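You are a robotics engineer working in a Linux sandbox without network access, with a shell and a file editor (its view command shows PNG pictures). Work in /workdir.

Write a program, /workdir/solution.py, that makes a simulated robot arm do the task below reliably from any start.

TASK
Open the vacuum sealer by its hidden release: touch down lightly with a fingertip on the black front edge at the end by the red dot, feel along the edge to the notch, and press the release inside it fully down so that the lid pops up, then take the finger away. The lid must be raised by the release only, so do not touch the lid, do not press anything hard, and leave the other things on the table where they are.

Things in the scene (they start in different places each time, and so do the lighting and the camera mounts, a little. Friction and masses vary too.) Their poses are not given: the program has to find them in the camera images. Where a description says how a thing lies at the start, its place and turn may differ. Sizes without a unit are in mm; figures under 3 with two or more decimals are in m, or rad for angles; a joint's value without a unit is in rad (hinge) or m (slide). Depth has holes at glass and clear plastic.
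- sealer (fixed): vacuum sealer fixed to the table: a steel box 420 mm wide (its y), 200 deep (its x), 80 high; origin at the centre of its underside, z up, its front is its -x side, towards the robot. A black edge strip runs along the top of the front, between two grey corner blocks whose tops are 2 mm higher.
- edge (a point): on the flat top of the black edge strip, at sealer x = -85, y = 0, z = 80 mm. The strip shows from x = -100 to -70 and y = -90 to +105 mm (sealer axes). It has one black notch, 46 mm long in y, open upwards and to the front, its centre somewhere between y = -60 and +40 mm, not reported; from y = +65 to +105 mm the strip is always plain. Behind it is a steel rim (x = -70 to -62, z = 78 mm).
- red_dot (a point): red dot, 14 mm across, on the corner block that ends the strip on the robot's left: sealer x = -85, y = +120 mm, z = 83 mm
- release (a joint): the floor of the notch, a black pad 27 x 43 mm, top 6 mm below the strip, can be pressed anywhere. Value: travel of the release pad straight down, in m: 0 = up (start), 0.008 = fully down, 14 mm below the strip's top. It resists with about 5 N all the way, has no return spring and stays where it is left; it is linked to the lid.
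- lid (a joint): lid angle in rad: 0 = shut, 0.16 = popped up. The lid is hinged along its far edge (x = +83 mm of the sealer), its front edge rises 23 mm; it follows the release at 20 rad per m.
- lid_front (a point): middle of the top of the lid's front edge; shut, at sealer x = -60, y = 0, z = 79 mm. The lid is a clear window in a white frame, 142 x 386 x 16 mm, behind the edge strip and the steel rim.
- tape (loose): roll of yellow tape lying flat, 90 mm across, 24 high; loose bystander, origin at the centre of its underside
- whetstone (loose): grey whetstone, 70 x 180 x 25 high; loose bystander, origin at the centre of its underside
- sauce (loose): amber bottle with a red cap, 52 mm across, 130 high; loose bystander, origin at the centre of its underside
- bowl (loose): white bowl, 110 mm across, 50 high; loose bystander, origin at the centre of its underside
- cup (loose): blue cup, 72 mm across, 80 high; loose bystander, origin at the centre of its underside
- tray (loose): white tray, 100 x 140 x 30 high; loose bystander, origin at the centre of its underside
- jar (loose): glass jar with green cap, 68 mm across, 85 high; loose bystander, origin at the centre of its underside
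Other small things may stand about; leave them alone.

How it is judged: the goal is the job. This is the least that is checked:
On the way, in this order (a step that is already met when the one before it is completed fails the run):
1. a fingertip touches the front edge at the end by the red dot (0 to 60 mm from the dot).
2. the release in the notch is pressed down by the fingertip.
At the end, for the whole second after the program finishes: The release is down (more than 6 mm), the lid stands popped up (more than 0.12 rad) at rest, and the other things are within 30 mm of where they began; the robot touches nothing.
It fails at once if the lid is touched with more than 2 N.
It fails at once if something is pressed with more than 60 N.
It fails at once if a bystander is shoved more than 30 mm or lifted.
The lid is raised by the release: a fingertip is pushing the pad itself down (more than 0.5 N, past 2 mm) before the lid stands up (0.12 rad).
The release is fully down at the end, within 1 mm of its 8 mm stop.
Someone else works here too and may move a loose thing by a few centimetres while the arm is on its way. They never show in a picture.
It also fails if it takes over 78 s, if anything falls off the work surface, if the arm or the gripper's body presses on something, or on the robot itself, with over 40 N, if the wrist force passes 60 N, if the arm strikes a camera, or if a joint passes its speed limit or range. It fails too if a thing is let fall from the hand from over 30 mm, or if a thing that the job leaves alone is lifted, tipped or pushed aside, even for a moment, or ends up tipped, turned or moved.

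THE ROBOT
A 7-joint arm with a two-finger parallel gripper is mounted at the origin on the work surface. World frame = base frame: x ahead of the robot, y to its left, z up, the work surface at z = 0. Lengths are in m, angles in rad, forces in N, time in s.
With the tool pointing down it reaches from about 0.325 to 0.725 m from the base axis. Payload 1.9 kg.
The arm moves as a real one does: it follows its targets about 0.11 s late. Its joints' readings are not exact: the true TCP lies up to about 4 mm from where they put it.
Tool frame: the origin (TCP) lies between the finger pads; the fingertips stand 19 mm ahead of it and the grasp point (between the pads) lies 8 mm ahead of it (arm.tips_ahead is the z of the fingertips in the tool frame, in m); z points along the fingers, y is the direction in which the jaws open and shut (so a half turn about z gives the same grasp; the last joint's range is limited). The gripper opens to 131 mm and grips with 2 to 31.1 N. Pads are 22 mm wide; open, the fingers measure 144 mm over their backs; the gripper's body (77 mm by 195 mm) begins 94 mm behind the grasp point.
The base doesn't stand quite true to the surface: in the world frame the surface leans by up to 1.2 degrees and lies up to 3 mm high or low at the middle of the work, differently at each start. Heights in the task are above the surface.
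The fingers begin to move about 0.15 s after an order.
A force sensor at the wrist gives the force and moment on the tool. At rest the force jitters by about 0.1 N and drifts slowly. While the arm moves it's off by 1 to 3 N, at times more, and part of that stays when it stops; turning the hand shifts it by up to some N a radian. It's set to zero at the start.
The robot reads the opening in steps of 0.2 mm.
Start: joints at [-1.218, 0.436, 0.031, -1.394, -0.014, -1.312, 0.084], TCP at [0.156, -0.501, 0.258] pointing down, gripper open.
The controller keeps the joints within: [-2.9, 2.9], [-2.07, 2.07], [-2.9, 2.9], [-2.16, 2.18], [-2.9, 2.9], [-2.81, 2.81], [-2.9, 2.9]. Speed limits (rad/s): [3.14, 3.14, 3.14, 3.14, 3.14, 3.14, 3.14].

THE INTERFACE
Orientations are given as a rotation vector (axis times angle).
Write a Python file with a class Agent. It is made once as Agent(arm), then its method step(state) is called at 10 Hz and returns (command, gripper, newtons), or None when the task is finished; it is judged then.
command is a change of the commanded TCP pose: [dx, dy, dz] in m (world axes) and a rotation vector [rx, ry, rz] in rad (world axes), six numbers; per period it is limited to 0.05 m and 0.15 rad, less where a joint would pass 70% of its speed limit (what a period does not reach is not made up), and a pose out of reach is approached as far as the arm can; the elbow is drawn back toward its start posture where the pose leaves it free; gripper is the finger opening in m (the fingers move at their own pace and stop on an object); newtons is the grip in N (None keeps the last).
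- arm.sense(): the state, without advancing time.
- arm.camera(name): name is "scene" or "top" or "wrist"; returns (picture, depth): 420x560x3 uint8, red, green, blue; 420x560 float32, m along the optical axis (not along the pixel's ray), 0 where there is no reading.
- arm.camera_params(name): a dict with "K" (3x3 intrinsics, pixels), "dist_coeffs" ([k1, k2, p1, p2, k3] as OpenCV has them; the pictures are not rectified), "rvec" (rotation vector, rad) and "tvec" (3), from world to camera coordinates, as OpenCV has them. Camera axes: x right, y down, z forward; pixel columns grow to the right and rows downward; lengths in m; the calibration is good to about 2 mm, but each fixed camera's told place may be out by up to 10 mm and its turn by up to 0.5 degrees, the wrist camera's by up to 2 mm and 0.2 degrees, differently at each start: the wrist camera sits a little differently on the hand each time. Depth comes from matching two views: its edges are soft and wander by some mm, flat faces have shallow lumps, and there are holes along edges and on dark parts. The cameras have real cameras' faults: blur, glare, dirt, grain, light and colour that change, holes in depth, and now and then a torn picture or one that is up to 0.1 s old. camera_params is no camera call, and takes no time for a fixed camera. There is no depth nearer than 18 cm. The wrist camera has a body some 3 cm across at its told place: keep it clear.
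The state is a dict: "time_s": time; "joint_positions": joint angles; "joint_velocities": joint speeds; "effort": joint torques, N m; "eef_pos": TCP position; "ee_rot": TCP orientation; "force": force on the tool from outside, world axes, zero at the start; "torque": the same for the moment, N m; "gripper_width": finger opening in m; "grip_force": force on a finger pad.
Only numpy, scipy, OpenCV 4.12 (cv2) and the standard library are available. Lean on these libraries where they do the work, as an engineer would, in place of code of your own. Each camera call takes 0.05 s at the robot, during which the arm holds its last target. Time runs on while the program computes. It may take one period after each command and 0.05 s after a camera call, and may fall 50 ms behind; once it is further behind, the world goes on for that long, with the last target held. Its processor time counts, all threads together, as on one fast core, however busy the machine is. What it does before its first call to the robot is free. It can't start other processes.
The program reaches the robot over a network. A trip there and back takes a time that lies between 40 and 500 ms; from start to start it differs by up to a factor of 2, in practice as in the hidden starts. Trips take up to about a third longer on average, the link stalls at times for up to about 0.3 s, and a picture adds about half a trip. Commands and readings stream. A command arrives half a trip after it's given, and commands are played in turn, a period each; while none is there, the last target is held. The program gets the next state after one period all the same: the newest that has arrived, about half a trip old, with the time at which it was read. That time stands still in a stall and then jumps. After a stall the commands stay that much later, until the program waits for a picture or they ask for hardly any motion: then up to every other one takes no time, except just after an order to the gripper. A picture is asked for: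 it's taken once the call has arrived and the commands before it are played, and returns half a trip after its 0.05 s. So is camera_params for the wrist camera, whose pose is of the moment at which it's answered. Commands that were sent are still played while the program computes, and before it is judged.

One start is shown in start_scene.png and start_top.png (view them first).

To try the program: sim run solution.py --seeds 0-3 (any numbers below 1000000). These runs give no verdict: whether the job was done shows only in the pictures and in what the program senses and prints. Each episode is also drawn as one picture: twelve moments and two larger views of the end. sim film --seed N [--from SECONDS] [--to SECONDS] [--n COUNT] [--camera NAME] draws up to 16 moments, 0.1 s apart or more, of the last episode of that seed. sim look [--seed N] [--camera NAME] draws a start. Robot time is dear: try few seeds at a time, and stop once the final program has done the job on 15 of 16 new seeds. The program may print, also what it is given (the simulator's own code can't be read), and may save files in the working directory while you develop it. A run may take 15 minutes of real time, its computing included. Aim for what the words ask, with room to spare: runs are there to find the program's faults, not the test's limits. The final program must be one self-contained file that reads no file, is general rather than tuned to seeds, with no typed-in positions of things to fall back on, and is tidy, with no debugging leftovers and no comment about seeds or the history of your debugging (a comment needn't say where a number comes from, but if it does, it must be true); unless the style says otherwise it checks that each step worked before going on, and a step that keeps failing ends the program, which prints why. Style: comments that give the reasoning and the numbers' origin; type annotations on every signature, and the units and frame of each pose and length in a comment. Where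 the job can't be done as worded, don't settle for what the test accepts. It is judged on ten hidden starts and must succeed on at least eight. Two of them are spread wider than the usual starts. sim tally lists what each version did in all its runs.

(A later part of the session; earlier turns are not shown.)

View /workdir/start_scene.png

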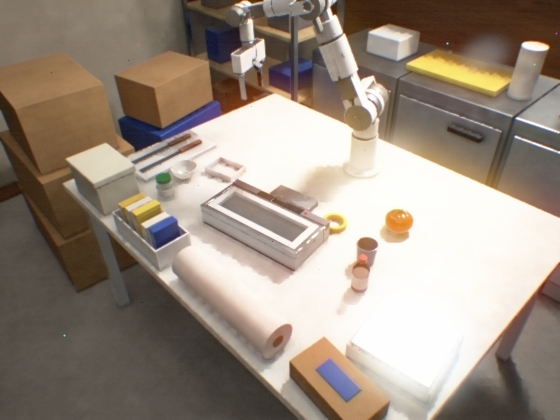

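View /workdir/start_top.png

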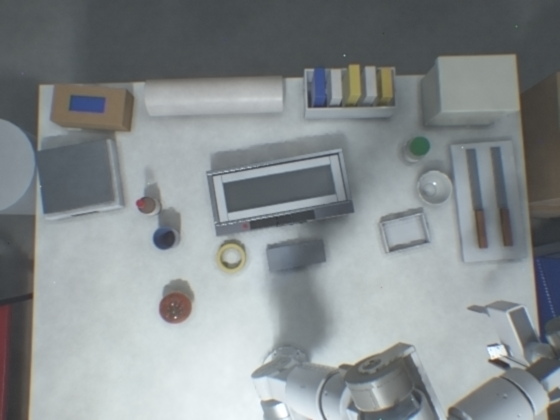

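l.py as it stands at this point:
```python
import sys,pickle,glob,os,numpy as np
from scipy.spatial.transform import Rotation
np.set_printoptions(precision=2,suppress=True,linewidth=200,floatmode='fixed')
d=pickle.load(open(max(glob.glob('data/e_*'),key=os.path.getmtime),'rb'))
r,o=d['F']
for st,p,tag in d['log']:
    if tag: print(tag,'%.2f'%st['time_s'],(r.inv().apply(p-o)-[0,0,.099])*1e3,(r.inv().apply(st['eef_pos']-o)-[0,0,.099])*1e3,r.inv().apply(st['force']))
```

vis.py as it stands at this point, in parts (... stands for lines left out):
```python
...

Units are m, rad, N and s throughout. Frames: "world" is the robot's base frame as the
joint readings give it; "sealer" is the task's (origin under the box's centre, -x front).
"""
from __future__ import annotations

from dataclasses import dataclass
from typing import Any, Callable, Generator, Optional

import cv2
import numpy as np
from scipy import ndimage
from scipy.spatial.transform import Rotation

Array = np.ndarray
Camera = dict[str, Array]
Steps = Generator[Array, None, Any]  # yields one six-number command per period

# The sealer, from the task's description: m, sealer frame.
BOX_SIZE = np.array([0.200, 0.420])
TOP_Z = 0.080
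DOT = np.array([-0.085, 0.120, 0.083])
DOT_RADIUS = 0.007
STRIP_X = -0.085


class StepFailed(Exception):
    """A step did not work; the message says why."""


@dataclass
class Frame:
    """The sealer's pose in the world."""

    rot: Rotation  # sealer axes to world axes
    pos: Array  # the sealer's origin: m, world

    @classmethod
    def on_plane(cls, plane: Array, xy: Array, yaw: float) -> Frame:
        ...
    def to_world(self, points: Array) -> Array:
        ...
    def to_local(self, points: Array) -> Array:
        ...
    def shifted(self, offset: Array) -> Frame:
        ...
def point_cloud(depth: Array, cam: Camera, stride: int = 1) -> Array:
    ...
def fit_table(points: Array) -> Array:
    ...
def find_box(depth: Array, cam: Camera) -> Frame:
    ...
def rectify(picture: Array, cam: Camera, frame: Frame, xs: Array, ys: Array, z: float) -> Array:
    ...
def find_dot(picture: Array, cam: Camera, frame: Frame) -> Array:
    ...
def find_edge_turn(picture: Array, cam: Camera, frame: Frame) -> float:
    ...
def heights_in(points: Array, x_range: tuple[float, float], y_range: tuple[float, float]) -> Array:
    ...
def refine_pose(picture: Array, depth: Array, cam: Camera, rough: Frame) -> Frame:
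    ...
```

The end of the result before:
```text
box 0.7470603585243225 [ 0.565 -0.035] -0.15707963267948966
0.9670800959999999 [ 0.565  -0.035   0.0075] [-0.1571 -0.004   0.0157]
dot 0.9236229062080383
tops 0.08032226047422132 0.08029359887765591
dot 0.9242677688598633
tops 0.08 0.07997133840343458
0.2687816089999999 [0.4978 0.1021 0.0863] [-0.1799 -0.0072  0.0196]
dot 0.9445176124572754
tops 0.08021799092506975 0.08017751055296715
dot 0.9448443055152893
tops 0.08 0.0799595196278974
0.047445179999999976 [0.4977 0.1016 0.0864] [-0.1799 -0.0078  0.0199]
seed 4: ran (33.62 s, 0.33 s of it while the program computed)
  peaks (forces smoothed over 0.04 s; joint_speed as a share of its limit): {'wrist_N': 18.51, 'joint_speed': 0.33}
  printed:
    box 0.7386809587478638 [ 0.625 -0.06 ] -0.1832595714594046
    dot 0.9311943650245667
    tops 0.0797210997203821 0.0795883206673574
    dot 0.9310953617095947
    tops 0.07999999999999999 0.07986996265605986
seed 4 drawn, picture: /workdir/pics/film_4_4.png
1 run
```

```bash
cd /workdir; ls data; cat > ld.py <<'E'
import pickle, vis
class U(pickle.Unpickler):
    def find_class(s,m,n):
        return vis.Frame if n=='Frame' else super().find_class(m,n)
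def load(f): return U(open(f,'rb')).load()
E
sed -i 's/^d=pickle.load.*/from ld import load; d=load(max(glob.glob("data\/e_*"),key=os.path.getmtime))/; s/^r,o=.*/r,o=d["F"].rot,d["F"].pos/' l.py; python3 l.py
```

```text
d0_62929.pkl
e_659.pkl
p_163819.pkl
down 8.58 [-86.00  82.00   4.85] [-85.94  82.02   4.98] [-0.14  0.45  0.15]
down 8.68 [-86.00  82.00   4.70] [-85.92  82.03   4.99] [-0.09  0.46  0.31]
down 8.76 [-86.00  82.00   4.55] [-85.91  82.03   4.99] [-0.09  0.31  0.07]
down 8.89 [-86.00  82.00   4.40] [-85.91  82.03   4.99] [-0.45  0.30  0.15]
down 8.99 [-86.00  82.00   4.25] [-85.97  82.01   4.89] [-0.14  0.44  0.03]
down 9.10 [-86.00  82.00   4.10] [-86.08  81.98   4.71] [0.05 0.45 0.31]
down 9.18 [-86.00  82.00   3.95] [-86.14  81.95   4.61] [0.03 0.41 0.24]
down 9.30 [-86.00  82.00   3.80] [-86.16  81.94   4.42] [-0.04  0.28  0.14]
down 9.39 [-86.00  82.00   3.65] [-86.10  81.96   4.29] [0.05 0.11 0.33]
down 9.48 [-86.00  82.00   3.50] [-86.07  81.98   4.15] [0.00 0.15 0.30]
down 9.58 [-86.00  82.00   3.35] [-86.04  81.98   4.00] [0.04 0.18 0.38]
down 9.69 [-86.00  82.00   3.20] [-86.02  81.99   3.84] [0.19 0.17 0.35]
down 9.80 [-86.00  82.00   3.05] [-86.02  81.99   3.68] [-0.10  0.18  0.26]
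down 9.89 [-86.00  82.00   2.90] [-86.01  81.99   3.53] [-0.21  0.08  0.27]
down 10.00 [-86.00  82.00   2.75] [-86.00  81.99   3.38] [-0.24 -0.04  0.24]
down 10.10 [-86.00  82.00   2.60] [-86.00  82.00   3.23] [-0.01  0.38  0.13]
down 10.18 [-86.00  82.00   2.45] [-86.00  81.99   3.10] [-0.07  0.27  0.21]
down 10.28 [-86.00  82.00   2.30] [-86.00  82.00   2.96] [-0.43  0.36  0.18]
down 10.38 [-86.00  82.00   2.15] [-86.00  82.00   2.81] [-0.12  0.29  0.21]
down 10.47 [-86.00  82.00   2.00] [-86.00  81.99   2.66] [-0.35  0.20  0.23]
down 10.60 [-86.00  82.00   1.85] [-86.00  82.00   2.48] [0.04 0.12 0.07]
down 10.70 [-86.00  82.00   1.70] [-86.00  82.00   2.33] [-0.11  0.33  0.27]
down 10.79 [-86.00  82.00   1.55] [-86.00  82.00   2.19] [-0.20  0.13 -0.06]
down 10.89 [-86.00  82.00   1.40] [-85.99  82.00   2.04] [-0.29  0.13  0.40]
down 10.99 [-86.00  82.00   1.25] [-85.98  82.00   1.89] [-0.28  0.53  0.33]
down 11.10 [-86.00  82.00   1.10] [-85.97  82.01   1.74] [-0.29  0.35  0.13]
down 11.18 [-86.00  82.00   0.95] [-85.96  82.01   1.62] [0.04 0.16 0.20]
down 11.28 [-86.00  82.00   0.80] [-85.94  82.01   1.48] [-0.30  0.16  0.26]
down 11.40 [-86.00  82.00   0.65] [-85.93  82.02   1.32] [-0.20  0.41  0.11]
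down 11.49 [-86.00  82.00   0.50] [-85.91  82.03   1.19] [-0.03  0.24  0.21]
down 11.60 [-86.00  82.00   0.35] [-85.89  82.03   1.04] [-0.19  0.25  0.16]
down 11.70 [-86.00  82.00   0.20] [-85.87  82.03   0.90] [-0.33  0.55 -0.12]
down 11.78 [-86.00  82.00   0.05] [-85.85  82.04   0.80] [-0.13  0.29 -0.06]
down 11.88 [-86.00  82.00  -0.10] [-85.83  82.05   0.66] [-0.32  0.35  0.28]
down 12.00 [-86.00  82.00  -0.25] [-85.80  82.05   0.50] [0.02 0.27 0.21]
down 12.10 [-86.00  82.00  -0.40] [-85.77  82.06   0.36] [-0.17  0.25  0.14]
down 12.19 [-86.00  82.00  -0.55] [-85.74  82.07   0.24] [-0.25  0.35  0.09]
down 12.30 [-86.00  82.00  -0.70] [-85.85  82.04   0.02] [-0.19  0.15  0.09]
down 12.38 [-86.00  82.00  -0.85] [-85.91  82.03  -0.15] [0.07 0.17 0.56]
down 12.48 [-86.00  82.00  -1.00] [-85.94  82.02  -0.31] [-0.22  0.53  0.04]
down 12.59 [-86.00  82.00  -1.15] [-85.96  82.00  -0.46] [-0.11  0.36  0.75]
down 12.70 [-86.00  82.00  -1.30] [-85.95  82.01  -0.47] [-0.46  0.28  1.22]
down 12.80 [-86.00  82.00  -1.45] [-85.95  82.01  -0.49] [-0.45  0.29  1.69]
hold 12.89 [-86.00  82.00  -1.45] [-85.95  82.00  -0.50] [-0.78  0.69  2.48]
hold 13.00 [-86.00  82.00  -1.45] [-85.95  82.01  -0.51] [-1.23  0.42  3.93]
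hold 13.09 [-86.00  82.00  -1.45] [-85.95  82.00  -0.52] [-1.62  0.29  4.77]
hold 13.18 [-86.00  82.00  -1.45] [-85.95  82.01  -0.53] [-1.67  0.36  6.02]
hold 13.30 [-86.00  82.00  -1.45] [-85.95  82.01  -0.53] [-2.00  0.46  6.38]
hold 13.40 [-86.00  82.00  -1.45] [-85.95  82.00  -0.53] [-1.88  0.33  6.29]
hold 13.48 [-86.00  82.00  -1.45] [-85.95  82.01  -0.53] [-2.03  0.59  6.15]
hold 13.57 [-86.00  82.00  -1.45] [-85.95  82.01  -0.53] [-1.78  0.56  6.27]
hold 13.66 [-86.00  82.00  -1.45] [-85.95  82.01  -0.53] [-1.81  0.26  6.50]
hold 13.79 [-86.00  82.00  -1.45] [-85.95  82.01  -0.53] [-1.75  0.48  6.23]
hold 13.86 [-86.00  82.00  -1.45] [-85.95  82.00  -0.53] [-1.71  0.28  6.30]
hold 14.00 [-86.00  82.00  -1.45] [-85.95  82.01  -0.54] [-1.85  0.67  6.53]
hold 14.08 [-86.00  82.00  -1.45] [-85.95  82.00  -0.54] [-1.67  0.57  6.49]
hold 14.18 [-86.00  82.00  -1.45] [-85.96  82.00  -0.54] [-2.00  0.54  6.45]
hold 14.30 [-86.00  82.00  -1.45] [-85.95  82.01  -0.53] [-1.68  0.55  6.37]
step 14.36 [-86.00  82.00  -1.75] [-85.96  82.00  -0.54] [-1.77  0.43  6.56]
step 14.48 [-86.00  82.00  -1.75] [-85.96  82.00  -0.53] [-1.56  0.70  6.39]
step 14.57 [-86.00  82.00  -1.75] [-85.96  82.01  -0.54] [-1.63  0.54  6.37]
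step 14.69 [-86.00  82.00  -1.75] [-85.95  82.00  -0.53] [-1.75  0.60  6.54]
step 14.78 [-86.00  82.00  -1.75] [-85.96  82.01  -0.54] [-1.87  0.39  7.38]
step 14.89 [-86.00  82.00  -1.75] [-85.96  82.01  -0.55] [-1.98  0.43  7.26]
step 14.98 [-86.00  82.00  -1.75] [-85.95  82.00  -0.54] [-1.77  0.57  7.41]
step 15.07 [-86.00  82.00  -1.75] [-85.96  82.00  -0.54] [-1.93  0.54  7.45]
step 15.20 [-86.00  82.00  -1.75] [-85.96  82.00  -0.54] [-1.94  0.39  7.60]
step 15.29 [-86.00  82.00  -1.75] [-85.96  82.00  -0.54] [-2.12  0.64  7.37]
step 15.39 [-86.00  82.00  -1.75] [-85.95  82.00  -0.54] [-1.75  0.54  7.63]
step 15.47 [-86.00  82.00  -1.75] [-85.96  82.01  -0.54] [-1.91  0.63  7.51]
step 15.60 [-86.00  82.00  -1.75] [-85.96  82.00  -0.54] [-2.06  0.57  7.71]
step 15.70 [-86.00  82.00  -1.45] [-85.96  82.01  -0.54] [-2.02  0.75  7.41]
step 15.78 [-86.00  82.00  -1.45] [-85.96  82.01  -0.54] [-1.96  0.61  7.72]
step 15.90 [-86.00  82.00  -1.45] [-85.96  82.00  -0.54] [-1.82  0.59  7.61]
step 15.98 [-86.00  82.00  -1.45] [-85.96  82.01  -0.54] [-1.78  0.63  7.67]
step 16.06 [-86.00  82.00  -1.45] [-85.96  82.01  -0.54] [-1.88  0.46  7.78]
step 16.19 [-86.00  82.00  -1.45] [-85.96  82.00  -0.54] [-1.73  0.46  7.57]
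step 16.27 [-86.00  82.00  -1.45] [-85.96  82.00  -0.54] [-1.88  0.75  7.23]
step 16.40 [-86.00  82.00  -1.45] [-85.96  82.01  -0.54] [-1.74  0.71  7.84]
step 16.50 [-86.00  82.00  -1.45] [-85.96  82.01  -0.55] [-1.70  0.98  7.54]
step 16.57 [-86.00  82.00  -1.45] [-85.96  82.00  -0.54] [-1.70  0.46  7.46]
step 16.66 [-86.00  82.00  -1.45] [-85.96  82.01  -0.54] [-1.91  0.52  7.47]
step 16.80 [-86.00  82.00  -1.45] [-85.96  82.00  -0.54] [-1.80  0.56  7.36]
step 16.89 [-86.00  82.00  -1.45] [-85.96  82.00  -0.54] [-1.78  0.41  7.36]
slide 16.98 [-86.00  81.00  -1.41] [-85.96  82.00  -0.54] [-1.66  0.56  7.47]
slide 17.10 [-86.00  80.00  -1.38] [-85.96  82.01  -0.54] [-1.79  0.56  7.13]
slide 17.20 [-86.00  79.00  -1.35] [-85.96  82.00  -0.54] [-1.95  0.68  7.12]
slide 17.30 [-86.00  78.00  -1.32] [-85.96  82.00  -0.54] [-1.66  0.78  7.20]
slide 17.39 [-86.00  77.00  -1.28] [-85.96  82.00  -0.54] [-1.76  0.93  7.33]
slide 17.50 [-86.00  76.00  -1.25] [-85.96  81.96  -0.54] [-1.86  1.56  7.61]
slide 17.60 [-86.00  75.00  -1.20] [-85.95  81.93  -0.54] [-2.00  2.05  8.50]
slide 17.70 [-86.00  74.00  -1.16] [-85.95  81.88  -0.55] [-2.22  3.26  8.33]
slide 17.78 [-86.00  73.00  -1.11] [-85.95  81.85  -0.54] [-2.17  3.70  8.30]
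slide 17.88 [-86.00  72.00  -1.07] [-85.95  81.81  -0.53] [-2.47  4.34  8.12]
slide 18.00 [-86.00  71.00  -1.03] [-85.96  81.75  -0.52] [-2.30  5.53  8.13]
slide 18.09 [-86.00  70.00  -0.99] [-85.96  81.71  -0.51] [-2.13  6.12  8.09]
slide 18.18 [-86.00  69.00  -0.95] [-85.96  81.67  -0.50] [-2.36  6.57  8.07]
slide 18.28 [-86.00  68.00  -0.91] [-85.96  81.62  -0.50] [-1.98  7.60  7.52]
slide 18.36 [-86.00  67.00  -0.88] [-85.96  81.57  -0.49] [-2.00  7.92  7.51]
slide 18.48 [-86.00  66.00  -0.85] [-85.75  80.63  -0.46] [-1.83  8.38  6.38]
slide 18.58 [-86.00  65.00  -0.80] [-85.23  78.11  -0.50] [-1.33  7.12  8.77]
slide 18.68 [-86.00  64.00  -0.77] [-84.89  75.83  -0.49] [-0.68  3.89  7.64]
slide 18.78 [-86.00  63.00  -0.76] [-84.68  73.87  -0.45] [-0.18  2.61  4.10]
slide 18.90 [-86.00  62.00  -0.73] [-84.58  72.60  -0.46] [-0.46  4.30  6.97]
slide 19.00 [-86.00  61.00  -0.71] [-84.56  72.05  -0.44] [-0.17  5.35  6.50]
slide 19.07 [-86.00  60.00  -0.69] [-84.55  71.99  -0.43] [-0.27  5.94  5.29]
slide 19.18 [-86.00  59.00  -0.69] [-84.56  71.66  -0.41] [-0.11  6.09  4.65]
slide 19.29 [-86.00  58.00  -0.70] [-84.53  68.99  -0.36] [0.36 5.25 2.62]
slide 19.40 [-86.00  57.00  -0.72] [-84.46  65.50  -0.34] [-0.19  4.68  2.45]
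slide 19.49 [-86.00  56.00  -0.65] [-84.53  62.85  -0.48] [ 0.73  3.88 10.78]
slide 19.60 [-86.00  55.00  -0.63] [-84.64  61.15  -0.39] [0.26 3.15 5.21]
slide 19.69 [-86.00  54.00  -0.61] [-84.73  60.42  -0.41] [0.61 3.23 6.37]
slide 19.80 [-86.00  53.00  -0.60] [-84.75  60.30  -0.40] [0.68 4.73 4.96]
slide 19.90 [-86.00  52.00  -0.59] [-84.79  60.10  -0.39] [1.02 5.01 5.04]
slide 20.00 [-86.00  51.00  -0.61] [-85.15  58.07  -0.32] [1.20 3.93 2.33]
slide 20.07 [-86.00  50.00  -0.62] [-85.37  54.55  -0.33] [1.17 0.15 2.01]
slide 20.16 [-86.00  49.00  -0.61] [-85.44  52.56  -0.34] [0.54 2.84 4.98]
slide 20.27 [-86.00  48.00  -0.57] [-85.53  51.56  -0.39] [0.83 2.66 8.42]
slide 20.40 [-86.00  47.00  -0.55] [-85.53  51.50  -0.37] [0.73 3.70 5.82]
slide 20.49 [-86.00  46.00  -0.53] [-85.53  51.47  -0.36] [0.41 4.44 5.58]
slide 20.60 [-86.00  45.00  -0.52] [-85.53  51.42  -0.36] [0.51 5.35 5.61]
slide 20.70 [-86.00  44.00  -0.50] [-85.54  51.36  -0.35] [0.54 6.27 5.39]
slide 20.80 [-86.00  43.00  -0.46] [-85.65  50.33  -0.36] [0.23 5.83 7.89]
slide 20.90 [-86.00  42.00  -0.42] [-85.78  46.83  -0.34] [-0.06  3.39  7.99]
slide 21.00 [-86.00  41.00  -0.44] [-85.77  44.34  -0.27] [0.15 2.94 1.98]
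slide 21.09 [-86.00  40.00  -0.44] [-85.81  43.63  -0.32] [0.34 2.30 3.65]
slide 21.20 [-86.00  39.00  -0.43] [-85.82  43.59  -0.32] [0.20 3.61 5.15]
slide 21.28 [-86.00  38.00  -0.42] [-85.82  43.56  -0.32] [0.13 4.55 5.38]
slide 21.40 [-86.00  37.00  -0.40] [-85.82  43.50  -0.32] [0.08 5.20 5.55]
slide 21.49 [-86.00  36.00  -0.38] [-85.82  43.45  -0.31] [-0.16  6.26  5.96]
slide 21.59 [-86.00  35.00  -0.35] [-85.85  43.06  -0.31] [-0.02  5.89  6.82]
slide 21.70 [-86.00  34.00  -0.30] [-85.97  40.23  -0.31] [-0.39  4.50  9.32]
slide 21.79 [-86.00  33.00  -0.21] [-85.92  36.81  -0.35] [ 0.48  3.77 12.87]
slide 21.88 [-86.00  32.00  -0.22] [-85.96  35.25  -0.27] [0.19 0.32 2.98]
slide 22.00 [-86.00  31.00  -0.20] [-85.96  35.01  -0.27] [0.47 3.12 5.50]
slide 22.08 [-86.00  30.00  -0.19] [-85.96  34.97  -0.27] [0.11 3.97 5.46]
slide 22.20 [-86.00  29.00  -0.18] [-85.96  34.91  -0.26] [0.40 4.78 5.14]
slide 22.28 [-86.00  28.00  -0.17] [-85.97  34.87  -0.26] [0.39 5.75 5.07]
slide 22.40 [-86.00  27.00  -0.15] [-85.99  34.50  -0.25] [0.34 6.47 5.31]
slide 22.47 [-86.00  26.00  -0.13] [-86.07  33.28  -0.25] [-0.07  5.79  5.88]
slide 22.58 [-86.00  25.00  -0.14] [-86.11  28.92  -0.24] [ 1.34 -0.46  2.81]
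slide 22.68 [-86.00  24.00  -0.08] [-86.14  27.12  -0.28] [ 0.55  2.70 10.17]
slide 22.77 [-86.00  23.00  -0.07] [-86.15  26.70  -0.22] [0.13 2.92 5.10]
slide 22.90 [-86.00  22.00  -0.06] [-86.15  26.64  -0.23] [0.20 3.77 5.34]
slide 22.97 [-86.00  21.00  -0.04] [-86.15  26.62  -0.22] [0.26 4.25 5.22]
slide 23.09 [-86.00  20.00  -0.03] [-86.16  26.56  -0.21] [-0.09  5.17  5.37]
slide 23.16 [-86.00  19.00  -0.01] [-86.16  26.53  -0.21] [-0.14  5.76  5.29]
slide 23.30 [-86.00  18.00   0.03] [-86.23  24.74  -0.23] [-0.21  6.25  8.48]
slide 23.38 [-86.00  17.00   0.01] [-86.21  22.30  -0.14] [-0.07  4.63  2.29]
slide 23.49 [-86.00  16.00   0.07] [-86.20  19.07  -0.24] [0.38 2.66 9.13]
slide 23.57 [-86.00  15.00   0.07] [-86.22  18.31  -0.19] [0.50 0.94 4.13]
slide 23.68 [-86.00  14.00   0.07] [-86.22  18.25  -0.17] [0.20 2.85 4.16]
slide 23.80 [-86.00  13.00   0.08] [-86.23  18.20  -0.17] [-0.15  3.97  4.80]
slide 23.90 [-86.00  12.00   0.08] [-86.23  18.13  -0.16] [0.10 5.29 3.94]
slide 24.00 [-86.00  11.00   0.12] [-86.28  15.74  -0.18] [-0.17  5.08  8.23]
slide 24.09 [-86.00  10.00   0.10] [-86.13  12.35  -0.09] [1.02 0.40 1.70]
slide 24.20 [-86.00   9.00   0.12] [-86.22  11.10  -0.15] [0.24 1.96 6.37]
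slide 24.26 [-86.00   8.00   0.13] [-86.24  10.87  -0.15] [0.06 1.86 4.91]
slide 24.40 [-86.00   7.00   0.12] [-86.23  10.81  -0.12] [0.18 2.34 2.94]
slide 24.50 [-86.00   6.00   0.11] [-86.23  10.77  -0.11] [0.05 3.25 2.86]
slide 24.58 [-86.00   5.00   0.10] [-86.24  10.49  -0.10] [-0.41  3.83  2.62]
slide 24.69 [-86.00   4.00   0.11] [-86.28   8.00  -0.12] [0.07 3.74 5.16]
slide 24.79 [-86.00   3.00   0.10] [-86.21   6.47  -0.09] [0.45 0.35 2.35]
slide 24.90 [-86.00   2.00   0.08] [-86.22   5.69  -0.10] [-0.11  1.40  2.45]
slide 24.98 [-86.00   1.00   0.06] [-86.21   5.36  -0.08] [-0.05  1.89  2.19]
slide 25.08 [-86.00   0.00   0.05] [-86.21   4.65  -0.09] [-0.20  1.69  2.37]
slide 25.16 [-86.00  -1.00   0.03] [-86.19   3.68  -0.08] [0.28 1.06 1.88]
slide 25.27 [-86.00  -2.00  -0.01] [-86.15   2.42  -0.05] [0.06 2.26 0.53]
slide 25.39 [-86.00  -3.00  -0.04] [-86.13   1.06  -0.05] [-0.45  1.95  0.88]
slide 25.49 [-86.00  -4.00  -0.07] [-86.11   0.03  -0.04] [-0.32  1.21  0.61]
slide 25.57 [-86.00  -5.00  -0.10] [-86.11  -0.67  -0.04] [-0.13  1.64  0.82]
slide 25.68 [-86.00  -6.00  -0.13] [-86.08  -1.73  -0.05] [-0.03  1.39  0.97]
slide 25.79 [-86.00  -7.00  -0.15] [-86.07  -2.71  -0.07] [-0.13  1.30  1.63]
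slide 25.88 [-86.00  -8.00  -0.18] [-86.02  -3.47  -0.05] [0.12 1.26 1.23]
slide 25.98 [-86.00  -9.00  -0.20] [-85.99  -4.36  -0.06] [-0.39  2.06  1.61]
slide 26.10 [-86.00 -10.00  -0.23] [-85.94  -5.57  -0.06] [-0.25  1.63  1.60]
slide 26.19 [-86.00 -11.00  -0.25] [-85.93  -6.34  -0.09] [-0.08  2.57  1.62]
slide 26.29 [-86.00 -12.00  -0.27] [-85.92  -7.49  -0.12] [-0.16  2.03  1.64]
slide 26.38 [-86.00 -13.00  -0.30] [-85.89  -8.38  -0.12] [-0.74  2.28  1.37]
slide 26.48 [-86.00 -14.00  -0.32] [-85.97  -9.67  -0.22] [-0.52  1.79  1.45]
slide 26.60 [-86.00 -15.00  -0.36] [-86.76 -12.87  -0.81] [-0.07  0.09 -0.06]
slide 26.68 [-86.00 -16.00  -0.40] [-86.50 -13.27  -0.55] [0.18 0.51 0.13]
slide 26.79 [-86.00 -17.00  -0.44] [-86.45 -14.07  -0.65] [-0.24  0.44  0.03]
slide 26.90 [-86.00 -18.00  -0.48] [-86.24 -14.76  -0.46] [-0.54  0.41  0.17]
slide 26.98 [-86.00 -19.00  -0.52] [-86.12 -15.32  -0.41] [-0.32  0.56  0.17]
slide 27.08 [-86.00 -20.00  -0.56] [-85.97 -16.02  -0.36] [-0.14  0.56  0.03]
slide 27.19 [-86.00 -21.00  -0.59] [-85.97 -16.94  -0.39] [-0.34  0.89  0.16]
slide 27.29 [-86.00 -22.00  -0.63] [-85.99 -17.87  -0.45] [-0.20  0.54  0.15]
slide 27.38 [-86.00 -23.00  -0.67] [-85.99 -18.74  -0.49] [-0.27  0.57  0.01]
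slide 27.50 [-86.00 -24.00  -0.71] [-85.99 -19.85  -0.54] [-0.07  0.29  0.21]
slide 27.58 [-86.00 -25.00  -0.74] [-85.99 -20.65  -0.58] [-0.32  0.48  0.33]
slide 27.70 [-86.00 -26.00  -0.78] [-85.99 -21.77  -0.63] [-0.37  0.63  0.19]
slide 27.79 [-86.00 -27.00  -0.82] [-85.99 -22.65  -0.67] [-0.00  0.33 -0.16]
slide 27.89 [-86.00 -28.00  -0.86] [-85.99 -23.61  -0.71] [-0.34  0.46  0.34]
slide 27.99 [-86.00 -29.00  -0.90] [-85.99 -24.58  -0.75] [-0.58  0.02 -0.04]
slide 28.09 [-86.00 -30.00  -0.94] [-85.98 -25.54  -0.80] [-0.42  0.65  0.03]
slide 28.20 [-86.00 -31.00  -0.98] [-85.98 -26.59  -0.84] [-0.42  0.14 -0.18]
slide 28.30 [-86.00 -32.00  -1.02] [-85.98 -27.56  -0.88] [-0.22 -0.14  0.06]
slide 28.32 [-86.00 -33.00  -1.06] [-85.97 -27.72  -0.89] [ 0.01 -0.18 -0.03]
slide 28.49 [-86.00 -34.00  -1.09] [-85.99 -29.62  -0.94] [-0.18  0.26  0.02]
slide 28.59 [-86.00 -35.00  -1.13] [-85.99 -30.67  -0.97] [-0.20  0.59  0.01]
slide 28.69 [-86.00 -36.00  -1.17] [-85.99 -31.69  -1.01] [-0.25 -0.07  0.45]
slide 28.79 [-86.00 -37.00  -1.21] [-85.99 -32.71  -1.05] [ 0.13  0.41 -0.20]
slide 28.89 [-86.00 -38.00  -1.25] [-85.99 -33.73  -1.08] [-0.36  0.52  0.12]
slide 28.99 [-86.00 -39.00  -1.29] [-85.99 -34.74  -1.12] [-0.43  0.57 -0.02]
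slide 29.09 [-86.00 -40.00  -1.32] [-85.99 -35.19  -1.15] [-0.13  1.26  0.26]
slide 29.20 [-86.00 -41.00  -1.35] [-85.97 -35.31  -1.17] [-0.48  2.54  0.87]
slide 29.29 [-86.00 -42.00  -1.38] [-85.96 -35.41  -1.19] [-0.51  3.65  1.41]
slide 29.38 [-86.00 -43.00  -1.40] [-85.96 -35.50  -1.20] [-0.99  4.88  2.19]
slide 29.50 [-86.00 -44.00  -1.41] [-85.94 -35.62  -1.21] [-1.15  6.82  2.76]
slide 29.56 [-86.00 -45.00  -1.42] [-85.94 -35.67  -1.21] [-1.28  7.21  2.83]
slide 29.68 [-86.00 -46.00  -1.43] [-85.94 -35.74  -1.21] [-1.40  8.45  3.14]
slide 29.79 [-86.00 -47.00  -1.43] [-85.94 -35.80  -1.21] [-1.36  9.23  3.64]
slide 29.89 [-86.00 -48.00  -1.43] [-85.93 -35.86  -1.21] [-1.81  9.54  4.06]
slide 30.00 [-86.00 -49.00  -1.43] [-85.93 -35.92  -1.21] [-1.78 10.57  4.24]
slide 30.06 [-86.00 -50.00  -1.42] [-85.93 -35.96  -1.20] [-1.94 11.02  4.33]
slide 30.20 [-86.00 -51.00  -1.41] [-85.92 -36.04  -1.20] [-2.27 12.04  4.79]
slide 30.27 [-86.00 -52.00  -1.40] [-85.92 -36.08  -1.19] [-2.46 13.00  5.20]
slide 30.39 [-86.00 -53.00  -1.39] [-85.91 -36.14  -1.19] [-2.56 13.73  5.32]
slide 30.49 [-86.00 -54.00  -1.37] [-85.91 -36.19  -1.19] [-2.51 14.72  5.88]
up 30.60 [-86.00 -54.00  -0.53] [-85.91 -36.25  -1.18] [-2.71 15.45  6.23]
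up 30.70 [-86.01 -54.00   1.75] [-85.91 -36.30  -1.18] [-3.13 16.24  6.52]
up 30.78 [-86.02 -54.00   5.11] [-85.91 -36.34  -1.18] [-3.36 16.85  7.11]
up 30.90 [-86.02 -53.99   9.19] [-85.91 -36.40  -1.16] [-3.13 17.59  6.90]
up 30.98 [-86.03 -53.99  13.63] [-85.94 -36.43  -1.08] [-2.52 16.96  4.68]
up 31.09 [-86.05 -53.99  18.07] [-86.03 -36.56  -0.79] [-0.18 16.43 -2.11]
up 31.19 [-86.05 -53.99  22.15] [-86.27 -48.82   3.04] [ 0.13 -0.27  1.30]
up 31.30 [-86.06 -53.99  25.51] [-86.99 -59.55   8.20] [-0.30 -1.22  0.43]
up 31.40 [-86.07 -53.99  27.79] [-86.28 -54.30  12.37] [-0.21  0.46 -0.41]
up 31.49 [-86.07 -53.99  28.63] [-86.29 -55.91  16.82] [-0.25 -0.16 -0.22]
up 31.58 [-86.07 -53.99  28.63] [-86.06 -54.36  20.69] [-0.33 -0.10 -0.27]
up 31.70 [-86.07 -53.99  28.63] [-86.10 -54.97  24.89] [-0.44  0.13  0.22]
up 31.79 [-86.07 -53.99  28.63] [-85.99 -54.22  27.15] [-0.28  0.31 -0.48]
up 31.90 [-86.07 -53.99  28.63] [-86.07 -54.37  28.39] [-0.11  0.03 -0.50]
up 31.99 [-86.07 -53.99  28.63] [-86.12 -54.05  28.51] [ 0.02 -0.09  0.10]
```

```bash
cd /workdir; python3 - <<'E'
s=open('vis.py').read()
s=s.replace('''STRIP_X = -0.085
''','''NOTCH_LENGTH = 0.046
NOTCH_LAST_Y = -0.060  # the notch's centre lies no further from the dot than this
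STOP_DEPTH = 0.014  # the pad's top below the strip's, when fully down
LID_SHUT_Z = 0.079

# The fingertip's track: m, sealer frame. The shut fingers' tip is 22 mm wide and, in the
# wrist picture, about 15 mm thick. Held with its width along the edge, it has 7 mm to
# spare each side on the strip and 12 mm at each end of the notch.
TIP_WIDTH = 0.022
TRACK_X = -0.086  # 1 mm ahead of the strip's middle: the notch is open there, the lid is behind
TOUCH_Y = 0.084  # the middle of the plain end, 36 mm from the dot
HOVER = 0.005  # above the strip as seen: the wrist camera's 2 mm, depth's lumps, and a reserve
PROBE_DEPTH = 0.0025  # more than the strip's height can be misjudged, less than the pad's 6 mm
# Tool axes to sealer axes: fingers down, with the wrist camera leading on the way to -y.
HAND_ON_EDGE = Rotation.from_euler("xz", [np.pi, -np.pi / 2])
# Fingertip places for the wrist pictures (m, sealer). Each shows the dot and the whole
# strip between the open fingers, with glare and dirt in different places.
VIEWS = np.array([[-0.085, 0.060, 0.200], [-0.085, 0.045, 0.160], [-0.070, 0.030, 0.190],
                  [-0.100, 0.070, 0.190], [-0.085, 0.040, 0.220]])

# Touch. In trials the arm gave way by about 1 mm per 6 N upward and 1 mm per N sideways,
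# and a contact is answered 0.4 s to 1 s late, so a speed sets the force that follows it.
CREEP_SPEED = 0.001  # m/s, down onto something hard: at most about 6 N of overshoot
WALL_SPEED = 0.006  # m/s, sideways onto something hard: likewise
SLIDE_SPEED = 0.010  # m/s: 2.4 s in which the notch is felt before its far wall comes
PAD_SPEED = 0.003  # m/s, while the pad yields
TOUCH_FORCE = 0.9  # N: several times the sensor's jitter and its error at these speeds
SLIDE_FORCE = 2.2  # N: in trials the rubber tip glided at 2 N but stuck and jumped at 5 N
PRELOAD = 0.0003  # m of target below a felt surface, for about SLIDE_FORCE
SLIDE_GAIN = 1e-4  # m/s per N: a loop of under 1 rad/s, slow enough for the delay
SNAG_FORCE = 6.0  # N against the slide: twice the friction at SLIDE_FORCE
STOP_FORCES = (8.0, 14.0)  # N, first and second try: clearly more than the pad's 5 N
FORCE_LIMIT = 25.0  # N: nothing in this job needs more; far from the 60 N that is "hard"

PERIOD = 0.1  # s
DEADLINE = 73.0  # s: leaves time to lift the finger within the 78 s allowed
OPEN, GRIP = 0.131, 20.0  # m of opening; N that hold the shut fingers together as one
''')
s=s.replace("from typing import Any, Callable, Generator, Optional","from typing import Any, Callable, Generator, Optional")
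s+='''
def same_pose(a: Frame, b: Frame) -> bool:
    """Whether two poses put both ends of the fingertip's track within 2.5 mm of each other."""
    ends = np.array([DOT, [TRACK_X, NOTCH_LAST_Y, TOP_Z]])
    return bool(np.linalg.norm(a.to_world(ends) - b.to_world(ends), axis=1).max() < 0.0025)


def lid_rise(depth: Array, cam: Camera, frame: Frame) -> float:
    """How far (m) the white frame at the lid's front stands above its shut height."""
    tops = heights_in(frame.to_local(point_cloud(depth, cam, stride=2)), (-0.054, -0.040), (-0.120, 0.120))
    tops = tops[tops < LID_SHUT_Z + 0.040]  # anything higher is the robot's own finger
    if len(tops) < 50:
        raise StepFailed("the depth picture does not show the lid")
    return float(np.median(tops) - LID_SHUT_Z)


# ---------------------------------------------------------------- moving and feeling

class Agent:
    """Runs the job as a generator that yields one command per period."""

    def __init__(self, arm: Any) -> None:
        self.arm = arm
        self.state: dict[str, Any] = {}
        self.fresh = False  # whether the state is newer than the last; it is not in a stall
        self.deadline = DEADLINE  # s
        self.target = np.zeros(3)  # the commanded TCP position: m, world
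        self.target_rot = Rotation.identity()  # the commanded tool axes to world axes
        self.opening = OPEN  # m
        self.force_zero = np.zeros(3)  # the sensor's reading in free air: N, world axes
        self.sealer = Frame(Rotation.identity(), np.zeros(3))  # set by the first picture
        self.steps = self.run()

    def step(self, state: dict[str, Any]) -> Optional[tuple[Array, float, float]]:
        self.fresh = not self.state or state["time_s"] > self.state["time_s"]
        self.state = state
        command = next(self.steps, None)
        if command is None:
            return None
        self.target = self.target + command[:3]
        self.target_rot = Rotation.from_rotvec(command[3:]) * self.target_rot
        return command, self.opening, GRIP

    def tip(self) -> Array:
        """The fingertip's measured place (m, sealer), once the hand is square to the sealer."""
        return self.sealer.to_local(self.state["eef_pos"]) - [0.0, 0.0, self.arm.tips_ahead]

    def tip_target(self) -> Array:
        """The fingertip's commanded place (m, sealer)."""
        return self.sealer.to_local(self.target) - [0.0, 0.0, self.arm.tips_ahead]

    def force(self) -> Array:
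        """The force on the fingertip (N, sealer axes)."""
        return self.sealer.rot.inv().apply(self.state["force"] - self.force_zero)

    def send(self, command: Array) -> Steps:
        """One period of command (m and rad, world axes), under the limits of force and time."""
        yield command
        if self.state["time_s"] > self.deadline:
            raise OutOfTime("the time is up")

    def nudge(self, offset: Array) -> Steps:
        """Move the target by offset (m, sealer axes) in one period."""
        yield from self.send(np.r_[self.sealer.rot.apply(offset), np.zeros(3)])

    def move(self, tip: Array, speed: float) -> Steps:
        """Take the fingertip to tip (m, sealer), hand square, at a mean speed in m/s."""
        goal = self.sealer.to_world(np.add(tip, [0.0, 0.0, self.arm.tips_ahead]))
        turn = (self.sealer.rot * HAND_ON_EDGE * self.target_rot.inv()).as_rotvec()
        seconds = max(np.linalg.norm(goal - self.target) / speed, np.linalg.norm(turn) / 0.5, 0.4)
        share = np.linspace(0.0, 1.0, int(np.ceil(seconds / PERIOD)) + 1)
        share = share ** 2 * (3 - 2 * share)  # eased, so that the arm does not ring
        # Going round the base keeps a long move out of the unreachable ground near it.
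        ends = np.array([[np.hypot(x, y), np.arctan2(y, x), z] for x, y, z in (self.target, goal)])
        radius, bearing, z = (ends[0] + np.outer(share, ends[1] - ends[0])).T
        path = np.c_[radius * np.cos(bearing), radius * np.sin(bearing), z]
        for offset, part in zip(np.diff(path, axis=0), np.diff(share)):
            yield from self.send(np.r_[offset, part * turn])

    def settle(self) -> Steps:
        """Hold until all commands have been played and the arm is still."""
        start = self.state["time_s"]
        places: list[Array] = []
        while self.state["time_s"] < start + 3.0:
            yield from self.send(np.zeros(6))
            if self.fresh:
                places.append(self.state["eef_pos"])
            # The distance to the target tells rest from commands that are still under way;
            # after 1.2 s none can be, and what is left is contact or an offset.
            arrived = np.linalg.norm(self.state["eef_pos"] - self.target) < 0.0004
            still = len(places) >= 3 and np.ptp(places[-3:], axis=0).max() < 0.0002
            if still and (arrived or self.state["time_s"] > start + 1.2):
                return
        raise StepFailed("the arm does not come to rest")

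    def take_measured_as_target(self) -> None:
        """Reset the tally of commands to the measured pose; only at rest in free air."""
        self.target = np.array(self.state["eef_pos"])
        self.target_rot = Rotation.from_rotvec(self.state["ee_rot"])

    def zero_force(self) -> Steps:
        """Take the sensor's reading at rest in free air as zero: each move shifts it."""
        readings: list[Array] = []
        while len(readings) < 5:
            yield from self.send(np.zeros(6))
            if self.fresh:
                readings.append(self.state["force"])
        self.force_zero = np.mean(readings, axis=0)

    def advance(self, axis: int, end: float, speed: float, felt: float) -> Steps:
        """Move the target along the sealer's -axis to end (m) at speed (m/s).

        Stops when a force of felt (N) opposes the move and returns the fingertip's place
        (m, sealer) at that moment; returns None if end is reached with nothing felt.
        """
        while self.force()[axis] < felt:
            self.check_force()
            left = self.tip_target()[axis] - end
            if left < 1e-6:
                return None
            # No news, no motion: a stall must not add to the overshoot.
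            yield from self.nudge(-np.eye(3)[axis] * min(left, speed * PERIOD) * self.fresh)
        return self.tip()

    def feel_for(self, axis: int, end: float, speed: float, felt: float) -> Steps:
        """As advance, but waits at the end for a contact whose news is still under way."""
        contact = yield from self.advance(axis, end, speed, felt)
        if contact is None:
            yield from self.settle()
            contact = self.tip() if self.force()[axis] >= felt else None
        return contact

    def check_force(self) -> None:
        """Give up a step in which the force is far beyond what it should need."""
        if np.linalg.norm(self.force()) > FORCE_LIMIT:
            raise StepFailed(f"unexpected force on the finger: {np.round(self.force(), 1)} N")

    def rest_on(self, surface_z: float) -> Steps:
        """Take back the overshoot and lean lightly on the surface at surface_z (m, sealer)."""
        yield from self.nudge(np.array([0.0, 0.0, surface_z - PRELOAD - self.tip_target()[2]]))

    def lift(self, height: float) -> Steps:
        """Raise the fingertip straight up from where it is to height (m) above the strip."""
        x, y, _ = self.tip()
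        yield from self.move(np.array([x, y, TOP_Z + height]), 0.05)

    # ------------------------------------------------------------ the job's steps

    def locate_roughly(self) -> None:
        """Find the box with a fixed camera; the scene camera stands in if the top one fails."""
        for name in ("top", "top", "scene", "scene"):
            try:
                self.sealer = find_box(self.arm.camera(name)[1], self.arm.camera_params(name))
                return
            except StepFailed as error:
                print(f"{name} camera: {error}")
        raise StepFailed("the sealer was not found")

    def locate_closely(self) -> Steps:
        """Look with the wrist camera until two views agree, which rules out a bad picture.

        The hand is turned as for the work and is near it, so most of the joints' error is
        the same in the picture and at the touch, and cancels.
        """
        seen: list[Frame] = []
        for view in VIEWS:
            yield from self.move(view, 0.20 if view is not None and np.linalg.norm(self.tip_target() - view) > 0.15 else 0.06)
            yield from self.settle()
            self.take_measured_as_target()
            picture, depth = self.arm.camera("wrist")
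            try:
                pose = refine_pose(picture, depth, self.arm.camera_params("wrist"), self.sealer)
            except StepFailed as error:
                print(f"wrist camera: {error}")
                continue
            if any(same_pose(pose, other) for other in seen):
                self.sealer = pose
                return
            seen.append(pose)
        raise StepFailed("no two wrist views agree on the sealer's pose")

    def shut_fingers(self) -> Steps:
        """Shut the fingers into one tip, before they come down to the lid's level."""
        self.opening = 0.0
        for _ in range(30):  # 3 s; they take about 1 s
            yield from self.send(np.zeros(6))
            if self.state["gripper_width"] < 0.003:
                return
        raise StepFailed("the fingers do not shut")

    def touch_down(self) -> Steps:
        """Touch the strip's plain end by the dot; returns its height (m, sealer)."""
        yield from self.move(np.array([TRACK_X, TOUCH_Y, TOP_Z + 0.020]), 0.07)
        yield from self.move(np.array([TRACK_X, TOUCH_Y, TOP_Z + HOVER]), 0.02)
        yield from self.settle()
        yield from self.zero_force()
        contact = yield from self.feel_for(2, TOP_Z - HOVER, CREEP_SPEED, TOUCH_FORCE)
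        if contact is None:
            raise StepFailed("the edge is not felt where it was seen")
        yield from self.rest_on(contact[2])
        yield from self.settle()
        if self.force()[2] < TOUCH_FORCE / 2:
            raise StepFailed("the touch on the edge did not last")
        print(f"touched the edge {1e3 * (DOT[1] - contact[1]):.0f} mm from the dot")
        return float(contact[2])

    def slide(self, heights: list[float]) -> Steps:
        """Slide away from the dot at a light force until it feels like the notch.

        Appends the strip's felt heights (m, sealer) to heights and returns the y (m, sealer)
        at which the fingertip should be clear of both the notch's walls.
        """
        gap: list[float] = []  # the y of each reading in a row without support
        while self.tip()[1] > NOTCH_LAST_Y - 0.015:
            self.check_force()
            if not self.fresh:
                yield from self.send(np.zeros(6))
                continue
            (_, y, z), (_, drag, support) = self.tip(), self.force()
            if drag > SNAG_FORCE:  # the far wall, should the gap have gone unnoticed
                return y + 0.008
            if support > TOUCH_FORCE:
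                heights.append(z)
            gap = gap + [y] if support < 0.6 * TOUCH_FORCE else []
            if len(gap) >= 4:  # one or two such readings may be a skip of the rubber
                return gap[0] - 0.009
            rise = SLIDE_GAIN * (support - SLIDE_FORCE)
            yield from self.nudge(PERIOD * np.array([0.0, -SLIDE_SPEED, rise]))
        raise StepFailed("no notch was felt along the edge")

    def feel_to_notch(self) -> Steps:
        """From the dot to the notch by touch; returns the notch's middle at the strip's level (m, sealer)."""
        heights = [(yield from self.touch_down())]
        while True:  # ends with the notch, or with the strip in slide
            y = yield from self.slide(heights)
            strip_z = float(np.median(heights[-20:]))  # the last 20 mm or so
            yield from self.move(np.array([TRACK_X, y, self.tip_target()[2]]), SLIDE_SPEED)
            # In the notch the finger can sink; on the strip it meets the surface again.
            contact = yield from self.feel_for(2, strip_z - PROBE_DEPTH, CREEP_SPEED, SLIDE_FORCE)
            if contact is None:
                break
            yield from self.rest_on(contact[2])
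            yield from self.settle()
        # The far wall proves the notch, and places it better than a late loss of force does.
        play = NOTCH_LENGTH - TIP_WIDTH
        wall = yield from self.feel_for(1, y - play - 0.006, WALL_SPEED, 1.5 * TOUCH_FORCE)
        if wall is None:
            raise StepFailed("the gap in the edge has no far wall, so it is not the notch")
        print(f"felt the notch {1e3 * (DOT[1] - wall[1] - play / 2):.0f} mm from the dot")
        return np.array([TRACK_X, wall[1] + play / 2, strip_z])

    def press(self, notch: Array, stop_force: float) -> Steps:
        """Press the pad below notch (m, sealer) until its stop answers with stop_force (N)."""
        yield from self.move(notch - [0.0, 0.0, PROBE_DEPTH], 0.015)
        yield from self.settle()
        yield from self.zero_force()
        stop_z = notch[2] - STOP_DEPTH
        yield from self.advance(2, stop_z + 0.0005, PAD_SPEED, stop_force)
        # The target must go beyond the stop by as much as the arm gives way.
        contact = yield from self.feel_for(2, stop_z - 0.005, CREEP_SPEED, stop_force)
        yield from self.settle()
        depth = notch[2] - self.tip()[2]
        print(f"pressed to {1e3 * depth:.1f} mm below the edge with {self.force()[2]:.1f} N")
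        if contact is None or depth < STOP_DEPTH - 0.0007:  # inside the 1 mm that is allowed
            raise StepFailed("the release did not reach its stop")

    def check_lid(self) -> Steps:
        """Take the finger away and see that the lid stands up."""
        yield from self.lift(0.080)  # the lid is then beyond the camera's 18 cm blind range
        yield from self.settle()
        for _ in range(2):  # a second picture, in case the first is bad
            try:
                rise = lid_rise(self.arm.camera("wrist")[1], self.arm.camera_params("wrist"), self.sealer)
            except StepFailed as error:
                print(f"wrist camera: {error}")
                continue
            print(f"the lid stands {1e3 * rise:.0f} mm up")
            # That part of the frame is 130 mm from the hinge: 21 mm up when fully open.
            if rise > 0.017:
                return
        raise StepFailed("the lid is not seen to stand up")

    def open_sealer(self) -> Steps:
        """The whole job; each step by touch is given a second try."""
        self.take_measured_as_target()
        self.locate_roughly()
        yield from self.locate_closely()
        yield from self.shut_fingers()
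        for _ in range(2):
            try:
                notch = yield from self.feel_to_notch()
                break
            except StepFailed as error:
                print(f"feeling for the notch: {error}")
                yield from self.lift(0.020)
        else:
            raise StepFailed("the notch was not found in two tries")
        for stop_force in STOP_FORCES:
            try:
                yield from self.press(notch, stop_force)
                yield from self.check_lid()
                return
            except StepFailed as error:
                print(f"pressing the release: {error}")
                yield from self.move(notch + [0.0, 0.0, HOVER], 0.05)
        raise StepFailed("the sealer did not open in two presses")

    def run(self) -> Steps:
        """Do the job, or say why not and leave the finger clear of the sealer."""
        try:
            yield from self.open_sealer()
            print("done: the sealer is open")
        except (StepFailed, OutOfTime) as error:
            print(f"giving up: {error}")
            self.deadline = np.inf
            if self.opening == 0.0:  # the fingers are shut only for the work at the edge
                yield from self.lift(0.080)
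'''
s=s.replace('''@dataclass
class Frame''','''class OutOfTime(Exception):
    """The time allowed is nearly used up, so nothing may be tried again."""


@dataclass
class Frame''')
s=s.replace("from scipy import ndimage\n","").replace("Any, Callable, Generator","Any, Generator")
s=s.replace('''            yield from self.move(view, 0.20 if view is not None and np.linalg.norm(self.tip_target() - view) > 0.15 else 0.06)
''','''            far = np.linalg.norm(self.tip_target() - view) > 0.15
            yield from self.move(view, 0.22 if far else 0.06)
''').replace("under the limits of force and time","unless the time is up")
open('dev_src.py','w').write(s)
E
cat > hook.py <<'E'

import pickle as _pk
_A=Agent
class _Arm:
    def __init__(s,a,d): s.a=a; s.d=d; s.tips_ahead=a.tips_ahead
    def camera(s,n):
        r=s.a.camera(n); s.d['pics'].append([n,r]); return r
    def camera_params(s,n):
        r=s.a.camera_params(n); s.d['pics'][-1].append(r); return r
class Agent(_A):
    def __init__(s,arm):
        s.d={'pics':[],'log':[]}; super().__init__(_Arm(arm,s.d))
    def step(s,st):
        r=super().step(st)
        g=s.steps; n=[]
        while g is not None and hasattr(g,'gi_code'): n.append(g.gi_code.co_name); g=g.gi_yieldfrom
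        s.d['log'].append(('/'.join(x for x in n[2:] if x not in('send','nudge')),st['time_s'],s.tip_target(),s.tip(),s.force()))
        if r is None:
            s.d['F']=s.sealer; k=int(abs(s.sealer.pos[1])*1e4); print('log',k, s.sealer.pos.round(3), np.degrees(s.sealer.rot.as_euler('ZYX')).round(1))
            _pk.dump(s.d,open('/workdir/data/r_%d.pkl'%k,'wb'))
        return r
E
cat > mk.sh <<'E'
grep -v '#DEV' dev_src.py > solution.py; cat dev_src.py hook.py > dev.py
E
cat > l.py <<'E'
import sys,numpy as np
from ld import load
np.set_printoptions(precision=2,suppress=True,linewidth=200,floatmode='fixed')
d=load('data/r_%s.pkl'%sys.argv[1]); a,b=(float(x) for x in sys.argv[2:4]); k=int(sys.argv[4]) if len(sys.argv)>4 else 1
for n,t,c,m,f in d['log'][::k]:
    if a<=t<=b: print(n.replace('feel_to_notch/',''),'%.2f'%t,(c-[0,0,.08])*1e3,(m-[0,0,.08])*1e3,f)
E
sh mk.sh; sim run dev.py --seeds 4-5
```

```text
seed 4: ran (56.26 s, 0.23 s of it while the program computed)
  peaks (forces smoothed over 0.04 s; joint_speed as a share of its limit): {'wrist_N': 9.77, 'joint_speed': 0.29}
  printed:
    box 0.7386809587478638 [ 0.625 -0.06 ] -0.1832595714594046
    dot 0.9318669438362122
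    tops 0.07974644320615709 0.07959378892255742
    dot 0.931407630443573
    tops 0.07999140314162612 0.07984943556393416
    dot 0.9366098642349243
    tops 0.07968623068053164 0.07952962550351578
    dot 0.9376375079154968
    tops 0.08 0.07984339482298414
    touched the edge 36 mm from the dot
    felt the notch 143 mm from the dot
    pressed to 13.9 mm below the edge with 9.4 N
    the lid stands 22 mm up
    done: the sealer is open
    log 664 [ 0.632 -0.066  0.005] [-10.5   0.1   0. ]
seed 5: ran (51.08 s, 0.22 s of it while the program computed)
  peaks (forces smoothed over 0.04 s; joint_speed as a share of its limit): {'wrist_N': 9.76, 'joint_speed': 0.27}
  printed:
    box 0.763731062412262 [0.585 0.13 ] -0.10471975511965978
    dot 0.930773913860321
    tops 0.0799517647910366 0.07975005886488368
    dot 0.9318041801452637
    tops 0.08 0.07979829407384707
    dot 0.9366511106491089
    tops 0.0799480799461999 0.07977275423094937
    dot 0.936626136302948
    tops 0.08000000000000002 0.07982467428474949
    touched the edge 36 mm from the dot
    felt the notch 141 mm from the dot
    pressed to 13.9 mm below the edge with 9.3 N
    the lid stands 22 mm up
    done: the sealer is open
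    log 1281 [0.584 0.128 0.004] [-6.  -0.2  1.3]
seed 4 drawn, picture: /workdir/pics/film_6_4.png
seed 5 drawn, picture: /workdir/pics/film_6_5.png
2 run
```

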